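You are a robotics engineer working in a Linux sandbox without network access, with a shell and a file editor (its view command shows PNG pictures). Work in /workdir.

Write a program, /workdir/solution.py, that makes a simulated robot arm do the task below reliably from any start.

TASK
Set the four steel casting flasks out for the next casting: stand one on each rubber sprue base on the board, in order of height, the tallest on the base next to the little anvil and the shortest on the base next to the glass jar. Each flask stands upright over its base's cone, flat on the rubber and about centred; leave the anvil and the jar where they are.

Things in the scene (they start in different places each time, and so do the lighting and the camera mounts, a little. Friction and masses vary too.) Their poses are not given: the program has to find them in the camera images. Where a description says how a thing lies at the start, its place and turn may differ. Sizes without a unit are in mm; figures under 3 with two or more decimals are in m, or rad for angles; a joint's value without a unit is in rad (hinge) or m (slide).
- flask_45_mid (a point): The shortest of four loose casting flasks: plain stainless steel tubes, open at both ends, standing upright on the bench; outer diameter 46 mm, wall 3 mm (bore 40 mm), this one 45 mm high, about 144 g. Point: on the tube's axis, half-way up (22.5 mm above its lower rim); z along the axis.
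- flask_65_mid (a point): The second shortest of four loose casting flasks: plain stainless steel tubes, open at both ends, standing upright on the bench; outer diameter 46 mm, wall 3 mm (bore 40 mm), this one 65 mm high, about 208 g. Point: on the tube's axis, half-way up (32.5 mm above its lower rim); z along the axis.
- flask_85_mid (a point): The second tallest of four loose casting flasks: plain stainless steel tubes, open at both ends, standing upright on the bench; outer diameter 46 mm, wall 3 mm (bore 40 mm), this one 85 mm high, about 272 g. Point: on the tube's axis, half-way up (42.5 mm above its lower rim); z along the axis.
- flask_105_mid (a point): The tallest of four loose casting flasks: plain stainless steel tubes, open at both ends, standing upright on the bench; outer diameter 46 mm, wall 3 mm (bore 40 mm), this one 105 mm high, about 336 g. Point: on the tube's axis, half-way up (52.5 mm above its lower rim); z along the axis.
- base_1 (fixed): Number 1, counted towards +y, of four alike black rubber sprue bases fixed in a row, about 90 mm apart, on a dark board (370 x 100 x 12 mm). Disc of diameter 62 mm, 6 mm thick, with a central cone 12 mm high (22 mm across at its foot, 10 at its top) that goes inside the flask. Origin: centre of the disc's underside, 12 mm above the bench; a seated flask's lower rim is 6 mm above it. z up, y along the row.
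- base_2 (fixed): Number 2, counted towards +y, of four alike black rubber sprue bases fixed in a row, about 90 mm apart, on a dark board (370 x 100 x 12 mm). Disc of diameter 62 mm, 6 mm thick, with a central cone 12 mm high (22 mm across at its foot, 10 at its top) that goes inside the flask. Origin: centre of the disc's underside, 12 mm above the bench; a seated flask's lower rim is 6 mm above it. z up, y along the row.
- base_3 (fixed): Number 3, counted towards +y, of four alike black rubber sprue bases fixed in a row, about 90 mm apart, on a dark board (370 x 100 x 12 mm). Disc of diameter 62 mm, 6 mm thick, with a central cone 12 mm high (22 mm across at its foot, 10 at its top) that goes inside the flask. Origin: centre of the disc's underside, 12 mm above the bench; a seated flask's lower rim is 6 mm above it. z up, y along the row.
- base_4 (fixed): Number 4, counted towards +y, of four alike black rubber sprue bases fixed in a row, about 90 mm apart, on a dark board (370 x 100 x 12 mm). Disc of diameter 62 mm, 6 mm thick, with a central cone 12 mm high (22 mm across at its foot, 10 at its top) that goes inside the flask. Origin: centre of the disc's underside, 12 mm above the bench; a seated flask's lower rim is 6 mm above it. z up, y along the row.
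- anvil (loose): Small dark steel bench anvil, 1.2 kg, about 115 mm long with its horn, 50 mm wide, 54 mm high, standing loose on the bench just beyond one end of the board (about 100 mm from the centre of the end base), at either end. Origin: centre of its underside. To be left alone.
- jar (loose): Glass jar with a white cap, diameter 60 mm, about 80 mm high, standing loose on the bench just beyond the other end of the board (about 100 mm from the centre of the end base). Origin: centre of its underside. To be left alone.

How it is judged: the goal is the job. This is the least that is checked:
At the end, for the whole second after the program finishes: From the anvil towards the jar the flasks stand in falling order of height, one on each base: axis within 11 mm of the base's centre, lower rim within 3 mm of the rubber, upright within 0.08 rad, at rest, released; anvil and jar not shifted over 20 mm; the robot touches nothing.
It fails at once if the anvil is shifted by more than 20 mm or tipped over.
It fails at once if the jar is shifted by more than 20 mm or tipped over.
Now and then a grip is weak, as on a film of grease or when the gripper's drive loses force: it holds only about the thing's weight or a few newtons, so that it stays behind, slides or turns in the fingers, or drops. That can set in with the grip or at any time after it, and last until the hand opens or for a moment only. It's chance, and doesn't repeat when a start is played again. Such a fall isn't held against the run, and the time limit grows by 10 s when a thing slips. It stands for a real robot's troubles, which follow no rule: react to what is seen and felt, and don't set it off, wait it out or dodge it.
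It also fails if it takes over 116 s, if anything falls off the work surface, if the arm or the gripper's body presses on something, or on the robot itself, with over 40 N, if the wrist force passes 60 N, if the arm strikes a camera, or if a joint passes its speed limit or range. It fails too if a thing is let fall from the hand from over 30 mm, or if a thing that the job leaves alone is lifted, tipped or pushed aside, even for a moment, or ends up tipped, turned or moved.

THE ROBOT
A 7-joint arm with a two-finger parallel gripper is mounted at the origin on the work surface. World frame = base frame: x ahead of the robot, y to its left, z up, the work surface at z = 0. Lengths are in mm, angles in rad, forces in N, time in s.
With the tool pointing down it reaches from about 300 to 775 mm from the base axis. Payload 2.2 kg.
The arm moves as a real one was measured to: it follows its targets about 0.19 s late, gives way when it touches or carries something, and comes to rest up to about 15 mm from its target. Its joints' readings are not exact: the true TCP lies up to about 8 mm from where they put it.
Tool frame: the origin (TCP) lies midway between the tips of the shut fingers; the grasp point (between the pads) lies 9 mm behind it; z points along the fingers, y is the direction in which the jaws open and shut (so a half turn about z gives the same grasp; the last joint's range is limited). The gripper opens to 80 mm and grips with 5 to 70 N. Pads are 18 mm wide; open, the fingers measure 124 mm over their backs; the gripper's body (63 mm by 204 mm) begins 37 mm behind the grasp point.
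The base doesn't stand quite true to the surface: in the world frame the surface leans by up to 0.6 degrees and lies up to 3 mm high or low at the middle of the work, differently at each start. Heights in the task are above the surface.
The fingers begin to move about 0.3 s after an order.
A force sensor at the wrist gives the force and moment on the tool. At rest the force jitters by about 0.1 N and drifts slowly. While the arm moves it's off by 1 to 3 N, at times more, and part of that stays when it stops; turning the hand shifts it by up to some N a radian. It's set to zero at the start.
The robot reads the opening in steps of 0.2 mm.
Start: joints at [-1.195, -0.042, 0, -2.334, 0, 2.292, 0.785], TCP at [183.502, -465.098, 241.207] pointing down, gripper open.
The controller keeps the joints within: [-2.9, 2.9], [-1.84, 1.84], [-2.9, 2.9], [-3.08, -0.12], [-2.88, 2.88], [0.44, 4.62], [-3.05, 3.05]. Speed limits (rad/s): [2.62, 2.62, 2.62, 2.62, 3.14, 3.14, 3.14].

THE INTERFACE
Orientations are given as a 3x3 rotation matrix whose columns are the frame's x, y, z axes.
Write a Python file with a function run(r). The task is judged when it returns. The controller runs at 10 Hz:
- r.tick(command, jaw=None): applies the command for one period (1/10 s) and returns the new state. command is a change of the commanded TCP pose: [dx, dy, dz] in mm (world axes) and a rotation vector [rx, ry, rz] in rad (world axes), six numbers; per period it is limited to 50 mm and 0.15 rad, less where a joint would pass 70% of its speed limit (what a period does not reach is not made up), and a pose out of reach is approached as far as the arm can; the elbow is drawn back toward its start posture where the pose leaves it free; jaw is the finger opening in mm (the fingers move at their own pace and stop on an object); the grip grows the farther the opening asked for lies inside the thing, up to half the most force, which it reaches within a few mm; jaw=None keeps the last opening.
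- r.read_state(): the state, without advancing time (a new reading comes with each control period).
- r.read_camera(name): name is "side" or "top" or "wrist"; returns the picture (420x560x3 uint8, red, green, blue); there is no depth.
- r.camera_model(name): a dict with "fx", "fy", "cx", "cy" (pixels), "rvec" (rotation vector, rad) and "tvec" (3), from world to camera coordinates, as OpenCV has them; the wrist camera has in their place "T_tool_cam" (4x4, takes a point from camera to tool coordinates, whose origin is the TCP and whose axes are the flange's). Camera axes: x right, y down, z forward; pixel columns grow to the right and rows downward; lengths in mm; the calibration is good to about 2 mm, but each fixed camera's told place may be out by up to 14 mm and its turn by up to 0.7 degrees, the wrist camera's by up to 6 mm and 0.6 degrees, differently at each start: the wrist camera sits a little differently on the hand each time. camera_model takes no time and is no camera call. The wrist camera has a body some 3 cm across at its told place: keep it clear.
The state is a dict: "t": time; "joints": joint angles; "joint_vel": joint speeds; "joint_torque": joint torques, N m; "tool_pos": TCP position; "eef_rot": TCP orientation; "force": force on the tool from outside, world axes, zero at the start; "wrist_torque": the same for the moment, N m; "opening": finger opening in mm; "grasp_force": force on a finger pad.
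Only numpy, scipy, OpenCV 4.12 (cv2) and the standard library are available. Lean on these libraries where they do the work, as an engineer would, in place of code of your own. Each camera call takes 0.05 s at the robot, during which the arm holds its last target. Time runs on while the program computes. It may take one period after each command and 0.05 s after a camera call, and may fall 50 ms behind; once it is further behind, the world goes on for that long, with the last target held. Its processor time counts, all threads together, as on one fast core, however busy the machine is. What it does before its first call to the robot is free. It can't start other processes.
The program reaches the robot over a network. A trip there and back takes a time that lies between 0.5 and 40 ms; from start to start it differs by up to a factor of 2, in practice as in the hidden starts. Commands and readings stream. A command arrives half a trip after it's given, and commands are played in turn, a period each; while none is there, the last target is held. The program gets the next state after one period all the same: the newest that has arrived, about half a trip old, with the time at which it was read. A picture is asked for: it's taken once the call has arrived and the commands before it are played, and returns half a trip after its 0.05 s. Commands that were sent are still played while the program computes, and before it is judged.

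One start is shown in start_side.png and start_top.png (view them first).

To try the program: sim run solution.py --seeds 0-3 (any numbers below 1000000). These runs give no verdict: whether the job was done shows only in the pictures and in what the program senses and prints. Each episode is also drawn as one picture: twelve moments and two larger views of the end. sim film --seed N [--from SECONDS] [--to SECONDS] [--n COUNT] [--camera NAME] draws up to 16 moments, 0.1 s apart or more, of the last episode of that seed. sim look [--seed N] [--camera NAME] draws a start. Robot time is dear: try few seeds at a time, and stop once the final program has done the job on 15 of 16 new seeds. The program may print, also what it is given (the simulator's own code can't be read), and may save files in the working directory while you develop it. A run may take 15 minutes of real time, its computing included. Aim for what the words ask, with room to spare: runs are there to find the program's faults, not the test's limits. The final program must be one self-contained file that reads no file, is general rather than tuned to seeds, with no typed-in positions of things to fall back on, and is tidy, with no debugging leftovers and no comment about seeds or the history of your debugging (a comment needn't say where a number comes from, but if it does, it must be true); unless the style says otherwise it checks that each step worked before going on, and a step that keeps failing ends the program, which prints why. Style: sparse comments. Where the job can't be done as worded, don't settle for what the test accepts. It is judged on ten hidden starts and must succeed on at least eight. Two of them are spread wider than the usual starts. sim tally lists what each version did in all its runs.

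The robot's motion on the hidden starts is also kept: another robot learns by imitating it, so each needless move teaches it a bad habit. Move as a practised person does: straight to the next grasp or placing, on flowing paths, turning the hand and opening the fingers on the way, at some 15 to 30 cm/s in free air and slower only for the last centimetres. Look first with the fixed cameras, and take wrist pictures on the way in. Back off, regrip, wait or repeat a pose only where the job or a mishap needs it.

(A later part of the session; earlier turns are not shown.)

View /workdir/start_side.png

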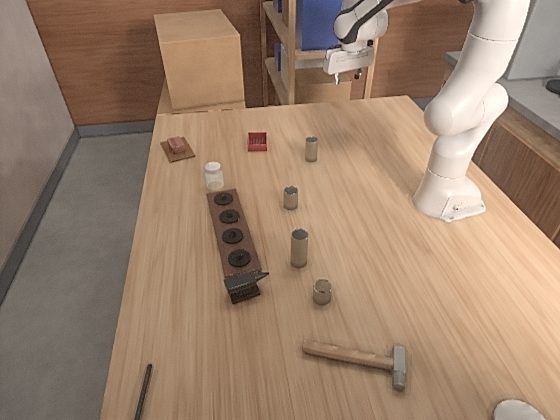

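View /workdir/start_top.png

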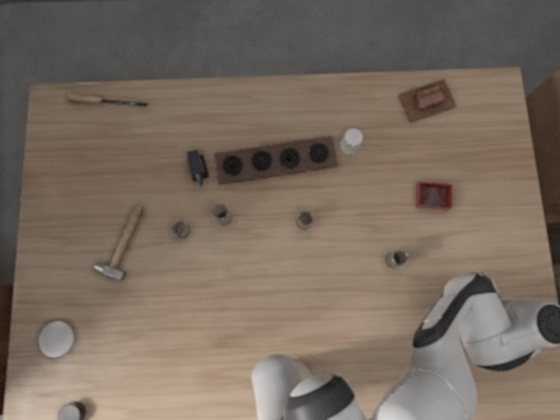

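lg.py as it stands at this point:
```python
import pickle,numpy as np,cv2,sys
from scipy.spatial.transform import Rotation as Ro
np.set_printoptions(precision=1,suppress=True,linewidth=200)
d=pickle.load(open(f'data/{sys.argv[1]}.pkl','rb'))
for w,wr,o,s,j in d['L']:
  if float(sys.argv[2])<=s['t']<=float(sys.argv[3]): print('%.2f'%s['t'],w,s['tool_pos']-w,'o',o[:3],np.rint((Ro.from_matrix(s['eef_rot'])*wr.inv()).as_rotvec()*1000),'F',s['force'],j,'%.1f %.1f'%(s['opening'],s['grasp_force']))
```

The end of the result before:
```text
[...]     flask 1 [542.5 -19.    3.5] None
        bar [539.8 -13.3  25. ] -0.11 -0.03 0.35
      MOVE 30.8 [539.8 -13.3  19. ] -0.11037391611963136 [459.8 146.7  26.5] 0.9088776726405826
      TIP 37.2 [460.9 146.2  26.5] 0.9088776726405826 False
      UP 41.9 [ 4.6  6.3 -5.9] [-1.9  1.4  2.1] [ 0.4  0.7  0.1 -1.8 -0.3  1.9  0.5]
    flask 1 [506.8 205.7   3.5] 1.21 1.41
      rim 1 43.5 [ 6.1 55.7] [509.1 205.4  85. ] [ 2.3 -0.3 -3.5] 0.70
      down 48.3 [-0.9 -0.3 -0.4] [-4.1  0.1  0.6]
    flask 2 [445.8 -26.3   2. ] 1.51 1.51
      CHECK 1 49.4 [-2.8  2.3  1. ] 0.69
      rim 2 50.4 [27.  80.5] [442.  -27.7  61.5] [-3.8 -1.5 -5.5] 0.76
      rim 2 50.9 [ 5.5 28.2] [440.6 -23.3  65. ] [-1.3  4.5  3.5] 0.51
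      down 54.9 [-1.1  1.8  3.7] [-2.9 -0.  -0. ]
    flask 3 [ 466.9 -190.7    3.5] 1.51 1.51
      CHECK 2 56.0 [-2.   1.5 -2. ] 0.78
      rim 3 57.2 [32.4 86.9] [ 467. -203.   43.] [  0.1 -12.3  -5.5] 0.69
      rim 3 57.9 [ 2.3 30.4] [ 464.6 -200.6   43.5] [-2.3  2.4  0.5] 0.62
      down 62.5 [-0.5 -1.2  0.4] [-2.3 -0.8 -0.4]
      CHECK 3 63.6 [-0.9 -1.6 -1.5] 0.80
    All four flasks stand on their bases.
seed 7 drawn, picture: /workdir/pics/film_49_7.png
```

```bash
cd /workdir; sim film --seed 7 --from 30 --to 44 --n 16 --camera side; cat > pv.py <<'E'
import pickle,numpy as np,cv2,sys
d=pickle.load(open(f'data/{sys.argv[1]}.pkl','rb'))
I=[min(d['P'],key=lambda x:abs(x[0]-float(t)))[1][:,:,::-1] for t in sys.argv[2:]];I+=[I[0]*0]*(-len(I)%3)
cv2.imwrite('w.png',np.vstack([np.hstack(I[i:i+3]) for i in range(0,len(I),3)]))
E
python3 pv.py r7 25.1 27.6 30.3 19.6 49.4 63.6; python3 lg.py r7 36.8 43;  python3 lg.py r7 16.8 19.3; python3 -c "
import pickle,numpy as np
for l in pickle.load(open('data/r7.pkl','rb'))['L']:
  if abs(l[3]['joint_vel']).max()>1.3: print(l[3]['t'],l[3]['joint_vel'].round(1),l[3]['joints'].round(1))"; cp $(ls -t pics/part* | head -1) z.png
```

View /workdir/z.png

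View /workdir/w.png

```text
picture: /workdir/pics/part_1_7.png
36.80 [459.9 146.9  13.5] [ 1.  -0.5 10.3] o [ 1.  -0.5  0. ] [-2. -5. -5.] F [-2.8 -0.1  0.7] 32.0 45.8 35.0
36.90 [459.9 146.9  23.7] [ 1.3 -0.3 -0.1] o [ 0. -0.  0.] [-3. -6. -4.] F [-3.1  0.1  1.5] 72.0 45.8 35.0
37.00 [459.9 146.9  23.7] [ 1.2 -0.3 -0.2] o [ 0. -0.  0.] [-3. -6. -4.] F [-1.1  0.9  2. ] 72.0 45.8 35.0
37.10 [459.9 146.9  23.7] [ 0.3 -1.1  0.3] o [ 0. -0.  0.] [-4.  1. -4.] F [-1.4 -0.3 -0.4] 72.0 45.8 35.0
37.20 [459.9 146.9  23.7] [-0.3 -1.4  0. ] o [-0. -0.  0.] [-3.  3. -5.] F [-1.8 -0.6  0.4] 72.0 48.6 0.0
37.30 [459.9 146.9  26.3] [-0.7 -1.6 -2.8] o [-0.7 -1.6 -0.2] [-8.  9. -5.] F [-2.   0.1 -0.3] 72.0 57.4 0.0
37.40 [459.9 146.9  32.8] [-0.5 -1.6 -9.1] o [-0.5 -1.6 -0.3] [-65.  55.  -6.] F [-2.1  0.1 -0.5] 72.0 67.3 0.0
37.50 [459.9 146.9  37.9] [  4.8   1.7 -10.8] o [4.8 1.7 1.2] [-122.   88.   -6.] F [ 0.3  0.2 -1.9] 72.0 71.5 0.0
37.60 [459.9 146.9  42. ] [10.6 10.9 -8.3] o [10.6 10.9  3.4] [-138.   83.   -2.] F [-1.2 -0.1  1.2] 72.0 72.0 0.0
37.70 [459.9 146.9  45.6] [ 9.5 16.3 -6.5] o [ 9.4 16.2  3.5] [-148.   83.    4.] F [-2.5  0.9  0.5] 72.0 72.0 0.0
37.80 [459.9 146.7  49.2] [ 4.8 11.6 -5.7] o [ 4.7 11.4  3.3] [-171.   96.    5.] F [-0.7  3.1  1.1] 72.0 72.0 0.0
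37.90 [459.7 146.5  52.6] [ 0.6 -1.  -7.2] o [ 0.3 -1.4  1.3] [-202.  117.   -5.] F [-2.5 -0.1  3.4] 72.0 72.0 0.0
38.00 [459.3 146.   56.2] [ -4.4 -12.8 -12.8] o [ -4.9 -13.6  -4.3] [-235.  136.   -6.] F [-2.9 -1.3  1.2] 72.0 72.0 0.0
38.10 [458.6 144.8  59.8] [ -9.  -13.9 -18.8] o [-10.1 -15.7 -10.2] [-250.  151.    8.] F [-3.7 -1.5  0.8] 72.0 72.0 0.0
38.20 [456.5 141.7  61.9] [-10.4  -4.2 -20.2] o [-13.3  -8.6 -13. ] [-245.  160.   21.] F [-3.   0.4  0.2] 72.0 72.0 0.0
38.30 [453.5 137.2  57.6] [ -8.6  10.2 -11.3] o [-13.8   2.4 -11.9] [-223.  158.   31.] F [-2.4  1.   2.1] 72.0 72.0 0.0
38.40 [452.  135.   48.7] [-8.3 18.5  3.1] o [-13.3  10.9  -8.3] [-136.  106.   33.] F [-0.4  0.8  0.6] 72.0 72.0 0.0
38.50 [451.7 134.5  40.9] [-7.3 17.1 13.1] o [-10.4  12.4  -4.3] [-54.  58.  22.] F [-4.4  0.8 -1.6] 72.0 72.0 0.0
38.60 [451.7 134.5  34.4] [-0.2  5.3 16.7] o [-1.4  3.5 -0.9] [-18.  30.   1.] F [-0.3 -1.  -0.3] 72.0 72.0 0.0
38.70 [451.7 134.5  29.1] [ 6.5 -7.  17.5] o [ 6.3 -7.4  2.4] [-11.  12. -19.] F [-1.1 -2.2  0.8] 72.0 72.0 0.0
38.80 [451.7 134.5  25.1] [  8.  -11.9  15.7] o [  8.  -12.    3.6] [-15.   5. -22.] F [-1.9 -1.4  0.6] 72.0 72.0 0.4
38.90 [451.7 134.5  23.6] [ 5.2 -9.7 12.5] o [ 5.2 -9.7  4.6] [-17.   4. -12.] F [-1.4 -1.7  6.9] 72.0 72.0 0.0
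39.00 [451.7 134.5  23.6] [ 3.8 -4.8 11.9] o [ 3.8 -4.8  8.3] [-20.  -6.   3.] F [-1.5 -1.3  5.6] 32.0 72.0 0.0
39.10 [451.7 134.5  23.6] [ 2.5  0.  11.4] o [ 2.5  0.  10.5] [-21.  -8.  14.] F [-1.   0.7  4.9] 32.0 72.0 0.0
39.20 [451.7 134.5  23.6] [1.3 2.  9.4] o [1.3 2.  9.3] [-22.  -5.  19.] F [-2.2 -0.1  1.4] 32.0 72.0 0.0
39.30 [451.7 134.5  23.6] [0.3 1.4 6.2] o [0.3 1.4 6.2] [-22.  -0.  18.] F [-2.2  0.9  2.8] 32.0 69.3 0.0
39.40 [451.7 134.5  23.6] [0.9 0.9 4.7] o [0.9 0.9 4.7] [-21.   1.  15.] F [-1.8  0.5  3.4] 32.0 60.3 0.0
39.50 [451.7 134.5  23.6] [1.6 0.3 3.9] o [1.6 0.3 3.9] [-20.   2.  12.] F [-3.1  0.2  4.6] 32.0 50.4 0.8
39.60 [451.7 134.5  23.6] [1.6 0.2 3.9] o [0. 0. 0.] [-20.   1.  12.] F [-2.5  0.5  3.7] 32.0 45.9 35.0
39.70 [452.2 135.1  26.1] [ 1.1 -0.4  1.4] o [1.6 0.2 3.9] [ 12. -23.  12.] F [-2.5  0.5  3.7] 32.0 45.9 35.0
39.80 [453.7 137.   31.8] [-0.1 -2.6 -4.3] o [ 1.8 -0.1  3.6] [ 87. -78.   9.] F [-2.7  0.5  4.2] 32.0 45.9 35.0
39.90 [455.5 139.4  37.5] [ -1.2  -6.5 -10.2] o [ 2.2 -2.2  1.7] [ 153. -112.   -5.] F [-3.5  0.9  3.8] 32.0 45.9 35.0
40.00 [457.7 142.2  42.9] [ -2.1 -12.2 -15.7] o [ 2.4 -6.4 -2.6] [ 183. -128.   -7.] F [-2.8 -0.8  3.9] 32.0 45.9 35.0
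40.10 [460.2 145.4  47.9] [ -2.8 -16.5 -19.8] o [ 2.5 -9.7 -7.1] [ 190. -128.    3.] F [-4.3 -0.9  4.1] 32.0 45.9 35.0
40.20 [462.9 148.9  52.5] [ -3.9 -18.6 -21. ] o [  2.1 -10.9  -9.2] [ 184. -120.   15.] F [-3.4 -1.4  4.6] 32.0 45.9 35.0
40.30 [465.9 152.7  56.6] [ -4.6 -19.4 -19.3] o [  2.  -10.9  -8.5] [ 171. -110.   22.] F [-2.2 -2.   3.1] 32.0 45.9 35.0
40.40 [469.1 156.8  60.2] [ -5.1 -20.3 -17.5] o [  2.1 -11.   -7.9] [155. -99.  24.] F [-2.7 -2.4  1.3] 32.0 45.9 35.0
40.50 [472.4 161.1  63.3] [ -5.3 -20.4 -14.8] o [  2.4 -10.5  -6.3] [144. -92.  20.] F [-1.2 -2.1 -2.4] 32.0 45.9 35.0
40.60 [476.  165.6  65.8] [ -6.2 -18.6 -10.3] o [ 1.9 -8.2 -3.2] [145. -88.  10.] F [-3.4 -0.7 -4.4] 32.0 45.9 35.0
40.70 [479.6 170.3  67.8] [ -6.8 -13.4  -3.2] o [ 1.7 -2.6  2.6] [161. -91.  -5.] F [-2.4 -0.4 -1.8] 32.0 45.9 35.0
40.80 [483.3 175.   69.1] [-8.4 -7.4  3.9] o [0.3 3.8 8.4] [176. -94.  -7.] F [-1.   1.4 -2.5] 32.0 45.9 35.0
40.90 [487.  179.8  69.9] [-12.5  -4.2   8.9] o [-3.6  7.2 11.8] [183. -93.  -0.] F [-0.8  1.3 -3.9] 32.0 45.9 35.0
41.00 [490.7 184.6  70. ] [-17.9  -5.8  10.8] o [-8.9  5.7 12.3] [183. -88.   2.] F [-0.5 -0.5 -2.3] 32.0 45.9 35.0
41.10 [494.3 189.1  69.6] [-22.2 -10.7   8.1] o [-13.5   0.5   8.2] [174. -75.  -4.] F [-0.9 -0.  -2.2] 32.0 45.9 35.0
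41.20 [497.1 192.8  68.8] [-22.  -15.6   3.9] o [-14.1  -5.5   2.8] [153. -59. -13.] F [-1.9  0.1 -1.8] 32.0 45.9 35.0
41.30 [498.8 194.9  68.2] [-16.8 -16.6   0. ] o [-10.8  -8.9  -1.5] [114. -34. -21.] F [-2.3  0.2 -0.9] 32.0 45.9 35.0
41.40 [499.3 195.6  68. ] [ -8.9 -12.2  -3.2] o [-5.4 -7.6 -4.4] [ 71. -10. -23.] F [-1.6  0.1 -3.9] 32.0 45.9 35.0
41.50 [499.3 195.6  63. ] [-1.7 -4.1 -1. ] o [-0.2 -2.3 -0. ] [ 42.  -0. -19.] F [-1.5  0.6  0.3] 32.0 45.9 35.0
41.60 [499.3 195.6  59.5] [2.8 3.  2.8] o [ 3.2  3.5 -0. ] [ 30.  -8. -12.] F [-1.2  0.4 -2.1] 32.0 45.9 35.0
41.70 [499.3 195.6  57. ] [4.2 7.4 5.2] o [ 4.2  7.5 -0. ] [ 26. -19.  -8.] F [-1.   0.6 -0.4] 32.0 45.9 35.0
41.80 [499.3 195.6  55. ] [4.2 7.6 7.1] o [4.2 7.6 0. ] [ 19. -23.  -6.] F [-2.   1.   1.2] 32.0 45.9 35.0
41.90 [499.3 195.6  53. ] [4.6 6.3 9.1] o [4.6 6.3 0. ] [ 14. -25.  -6.] F [-1.9  1.4  2.1] 32.0 45.9 35.0
42.00 [499.3 195.6  62.1] [ 5.4  4.3 -0.1] o [0. 0. 0.] [  9. -26.  -7.] F [-1.9  1.6  3.5] 72.0 45.9 35.0
42.10 [499.3 195.6  62.1] [5.5 2.5 0.1] o [0. 0. 0.] [  5. -25.  -8.] F [-0.3  2.1  0.6] 72.0 45.9 35.0
42.20 [499.3 195.6  62.1] [ 3.3 -0.1 -0.2] o [ 0. -0.  0.] [ -1. -15.  -7.] F [-1.7  0.3  3. ] 72.0 45.9 35.0
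42.30 [499.3 195.6  62.1] [ 3.1 -0.1 -0.2] o [ 0. -0.  0.] [ -1. -14.  -7.] F [-1.2  0.7 -0.5] 72.0 48.8 0.0
42.40 [499.7 196.1  64.6] [ 2.1 -0.5 -3. ] o [ 2.4 -0.1 -0.5] [ -4. -10.  -7.] F [-1.8  0.5 -0.2] 72.0 57.6 0.0
42.50 [500.6 197.4  71.8] [  0.6  -1.4 -10.4] o [ 1.9  0.3 -1. ] [-37.  18.  -8.] F [-1.7  0.1 -0.1] 72.0 67.5 0.0
42.60 [501.8 198.9  80.5] [  0.1  -0.2 -18.8] o [ 2.2  2.7 -2.6] [-102.   75.   -9.] F [-0.5  0.1 -1.4] 72.0 71.5 0.0
42.70 [502.7 200.2  87.5] [  6.8   7.9 -24. ] o [ 9.2 11.1 -6. ] [-125.   90.   -2.] F [ 0.3  3.1 -1.6] 72.0 72.0 0.0
42.80 [503.6 201.3  94.1] [ 14.   16.6 -24.6] o [16.3 19.7 -7.5] [-121.   78.    8.] F [-1.3  3.4 -0.7] 72.0 72.0 0.0
42.90 [504.5 202.6 101. ] [ 16.4  18.  -21.5] o [18.6 21.  -5. ] [-122.   73.   10.] F [-2.5  0.8  1.3] 72.0 72.0 0.0
43.00 [505.3 203.7 107.4] [ 15.   12.8 -16.5] o [17.1 15.7 -0.5] [-113.   66.    7.] F [-1.1  1.   0.1] 72.0 72.0 0.0
16.80 [ 663.9 -122.4  155.4] [-14.9  40.1  18.5] o [ 0.4 -1.   2.4] [-2. -5. -1.] F [ 2.3 -1.  -1.4] 32.0 45.4 34.9
16.99 [ 665.8 -130.9  145.1] [-6.1 15.9 16.7] o [-0.7 -1.8  0. ] [-1. -8. -2.] F [ 0.1 -2.5 -2.7] 32.0 45.4 34.9
17.09 [ 666.6 -134.3  135.6] [-3.9 10.5 18. ] o [-0.9 -1.7 -1.5] [-1. -6. -2.] F [ 1.2 -0.3 -2.3] 32.0 45.4 34.9
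17.19 [ 666.8 -135.3  127.6] [-1.7  6.6 17.4] o [ 0.  -1.4 -3.7] [-2. -6. -1.] F [ 0.8 -1.3 -1.5] 32.0 45.4 34.9
17.29 [ 666.8 -135.6  121. ] [-0.6  4.1 15.1] o [ 0.1  0.9 -3.6] [-3. -5. -1.] F [ 1.1 -1.5 -1.6] 32.0 45.4 34.9
17.39 [ 666.8 -135.6  113.5] [-0.8  3.1 14.2] o [-0.6  2.2 -3.4] [-4. -2. -0.] F [-0.2 -1.5 -2.6] 32.0 45.4 34.9
17.58 [ 666.2 -136.   109.3] [-1.9  2.9  5.9] o [-2.5  2.5 -2.6] [-4.  6. -0.] F [ 0.  -0.5 -3.2] 32.0 45.4 34.9
17.68 [ 665.9 -136.1  105.8] [-2.1  2.7  5.7] o [-2.9  2.3 -2.2] [-3.  8. -0.] F [ 0.4 -0.7 -3.1] 32.0 45.4 34.9
17.78 [ 665.8 -136.2  103. ] [-1.9  2.3  5.8] o [-2.4  1.9 -2. ] [-3.  7. -1.] F [ 0.4  0.3 -3.3] 32.0 45.4 34.9
17.88 [ 665.8 -136.2  100.6] [-1.4  1.8  5.5] o [-1.7  1.7 -0. ] [-2.  4. -1.] F [ 0.  -0.4 -2.9] 32.0 45.4 34.9
17.98 [ 665.8 -136.2   99.7] [-1.3  1.7  3.6] o [-1.4  1.6 -0. ] [-1.  3. -1.] F [ 0.5 -1.1 -2.1] 32.0 45.4 34.9
18.08 [ 665.8 -136.2   97.7] [-1.4  1.9  3.2] o [-1.4  1.9 -0. ] [ 1.  3. -1.] F [ 0.2 -0.4 -3.1] 32.0 45.4 34.9
18.18 [ 665.8 -136.2   95.7] [-1.5  2.3  3.4] o [-1.5  2.2 -0. ] [ 2.  4. -1.] F [ 0.2 -0.5 -2.9] 32.0 45.4 34.9
18.28 [ 665.8 -136.2   93.7] [-1.4  2.5  3.8] o [-1.4  2.5 -0. ] [ 3.  3. -1.] F [-0.  -0.6 -2.7] 32.0 45.4 34.9
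18.38 [ 665.8 -136.2   91.7] [-1.2  2.9  4.9] o [-1.2  2.9  0. ] [ 4.  2. -1.] F [-0.9 -0.1  1. ] 32.0 45.4 34.8
18.48 [ 665.8 -136.2   89.7] [-1.2  2.8  6.9] o [-1.2  2.8  0. ] [ 4.  2. -1.] F [-1.6 -0.2  1.1] 32.0 45.4 34.8
18.58 [ 665.8 -136.2   96.6] [-1.2  2.8 -0. ] o [-0.  0.  0.] [ 5.  2. -2.] F [-1.8  0.   1.9] 72.0 45.4 34.8
18.68 [ 665.8 -136.2   96.6] [-1.2  2.7 -0. ] o [-0.  0.  0.] [ 6.  2. -2.] F [-1.4  0.   2.2] 72.0 45.4 34.8
18.78 [ 665.8 -136.2   96.6] [-1.3  3.1 -0. ] o [-0.  0.  0.] [ 6.  2. -2.] F [-0.3 -0.5  0.4] 72.0 45.4 34.8
18.88 [ 665.8 -136.2   96.6] [-1.3  3.5 -0.1] o [-0.  0.  0.] [ 7.  2. -1.] F [ 0.1 -0.2  0.3] 72.0 48.3 0.0
18.98 [ 665.8 -136.2   99.2] [-1.2  3.9 -2.7] o [-1.2  3.9 -0.1] [ 8.  2. -1.] F [ 0.2 -0.7 -0.1] 72.0 57.1 0.0
19.08 [ 665.8 -136.2  106.6] [ -1.2   4.1 -10.2] o [-1.2  4.1 -0.5] [ 9.  2. -1.] F [ 0.2 -0.9 -0.4] 72.0 67.0 0.0
19.18 [ 665.8 -136.2  119.1] [ -1.3   3.8 -22.1] o [-1.3  3.8 -2. ] [ 9.  3. -1.] F [ 0.6 -0.9 -1.3] 72.0 71.3 0.0
19.28 [ 665.5 -135.7  130.9] [ -0.9   2.3 -29.5] o [-1.2  2.8 -3.2] [7. 5. 1.] F [-0.3 -1.7 -1.6] 72.0 72.0 0.0
37.7 [-1.5  0.   1.4 -0.5  0.4  1.  -0.8] [ 0.   0.4  0.3 -2.5  0.   3.1  0.1]
37.8 [-1.7  0.1  1.3 -0.5  0.   0.9 -0.6] [-0.1  0.4  0.4 -2.6  0.   3.2  0. ]
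37.9 [-1.6  0.3  1.  -0.5 -0.3  0.9 -0.5] [-0.3  0.4  0.5 -2.6  0.   3.3 -0. ]
38.0 [-1.4  0.6  0.7 -0.3 -0.8  0.9 -0.3] [-0.5  0.5  0.6 -2.6 -0.   3.4 -0.1]
40.2 [ 0.9 -1.3 -0.   0.   1.  -0.9  0.5] [-0.8  0.8  0.8 -2.6 -0.3  3.5 -0.2]
40.4 [ 1.6 -1.1 -0.9  0.3  0.6 -1.3  0.6] [-0.6  0.6  0.7 -2.6 -0.1  3.3 -0.1]
40.5 [ 1.8 -0.8 -1.3  0.4  0.2 -1.4  0.8] [-0.4  0.5  0.6 -2.6 -0.1  3.2  0. ]
40.6 [ 1.6 -0.5 -1.2  0.5 -0.  -1.4  0.8] [-0.2  0.4  0.5 -2.5 -0.   3.   0.1]
40.7 [ 1.2 -0.3 -0.9  0.6 -0.2 -1.4  0.8] [-0.1  0.4  0.4 -2.5 -0.1  2.9  0.2]
40.8 [ 0.9 -0.  -0.6  0.7 -0.5 -1.4  0.7] [ 0.   0.3  0.3 -2.4 -0.1  2.7  0.3]
40.9 [ 0.7  0.1 -0.4  0.7 -0.5 -1.4  0.6] [ 0.1  0.3  0.2 -2.3 -0.1  2.6  0.3]
41.0 [ 0.5  0.3 -0.3  0.7 -0.4 -1.4  0.5] [ 0.2  0.4  0.2 -2.3 -0.2  2.5  0.4]
41.1 [ 0.5  0.5 -0.3  0.9 -0.3 -1.4  0.4] [ 0.2  0.4  0.2 -2.2 -0.2  2.3  0.4]
```

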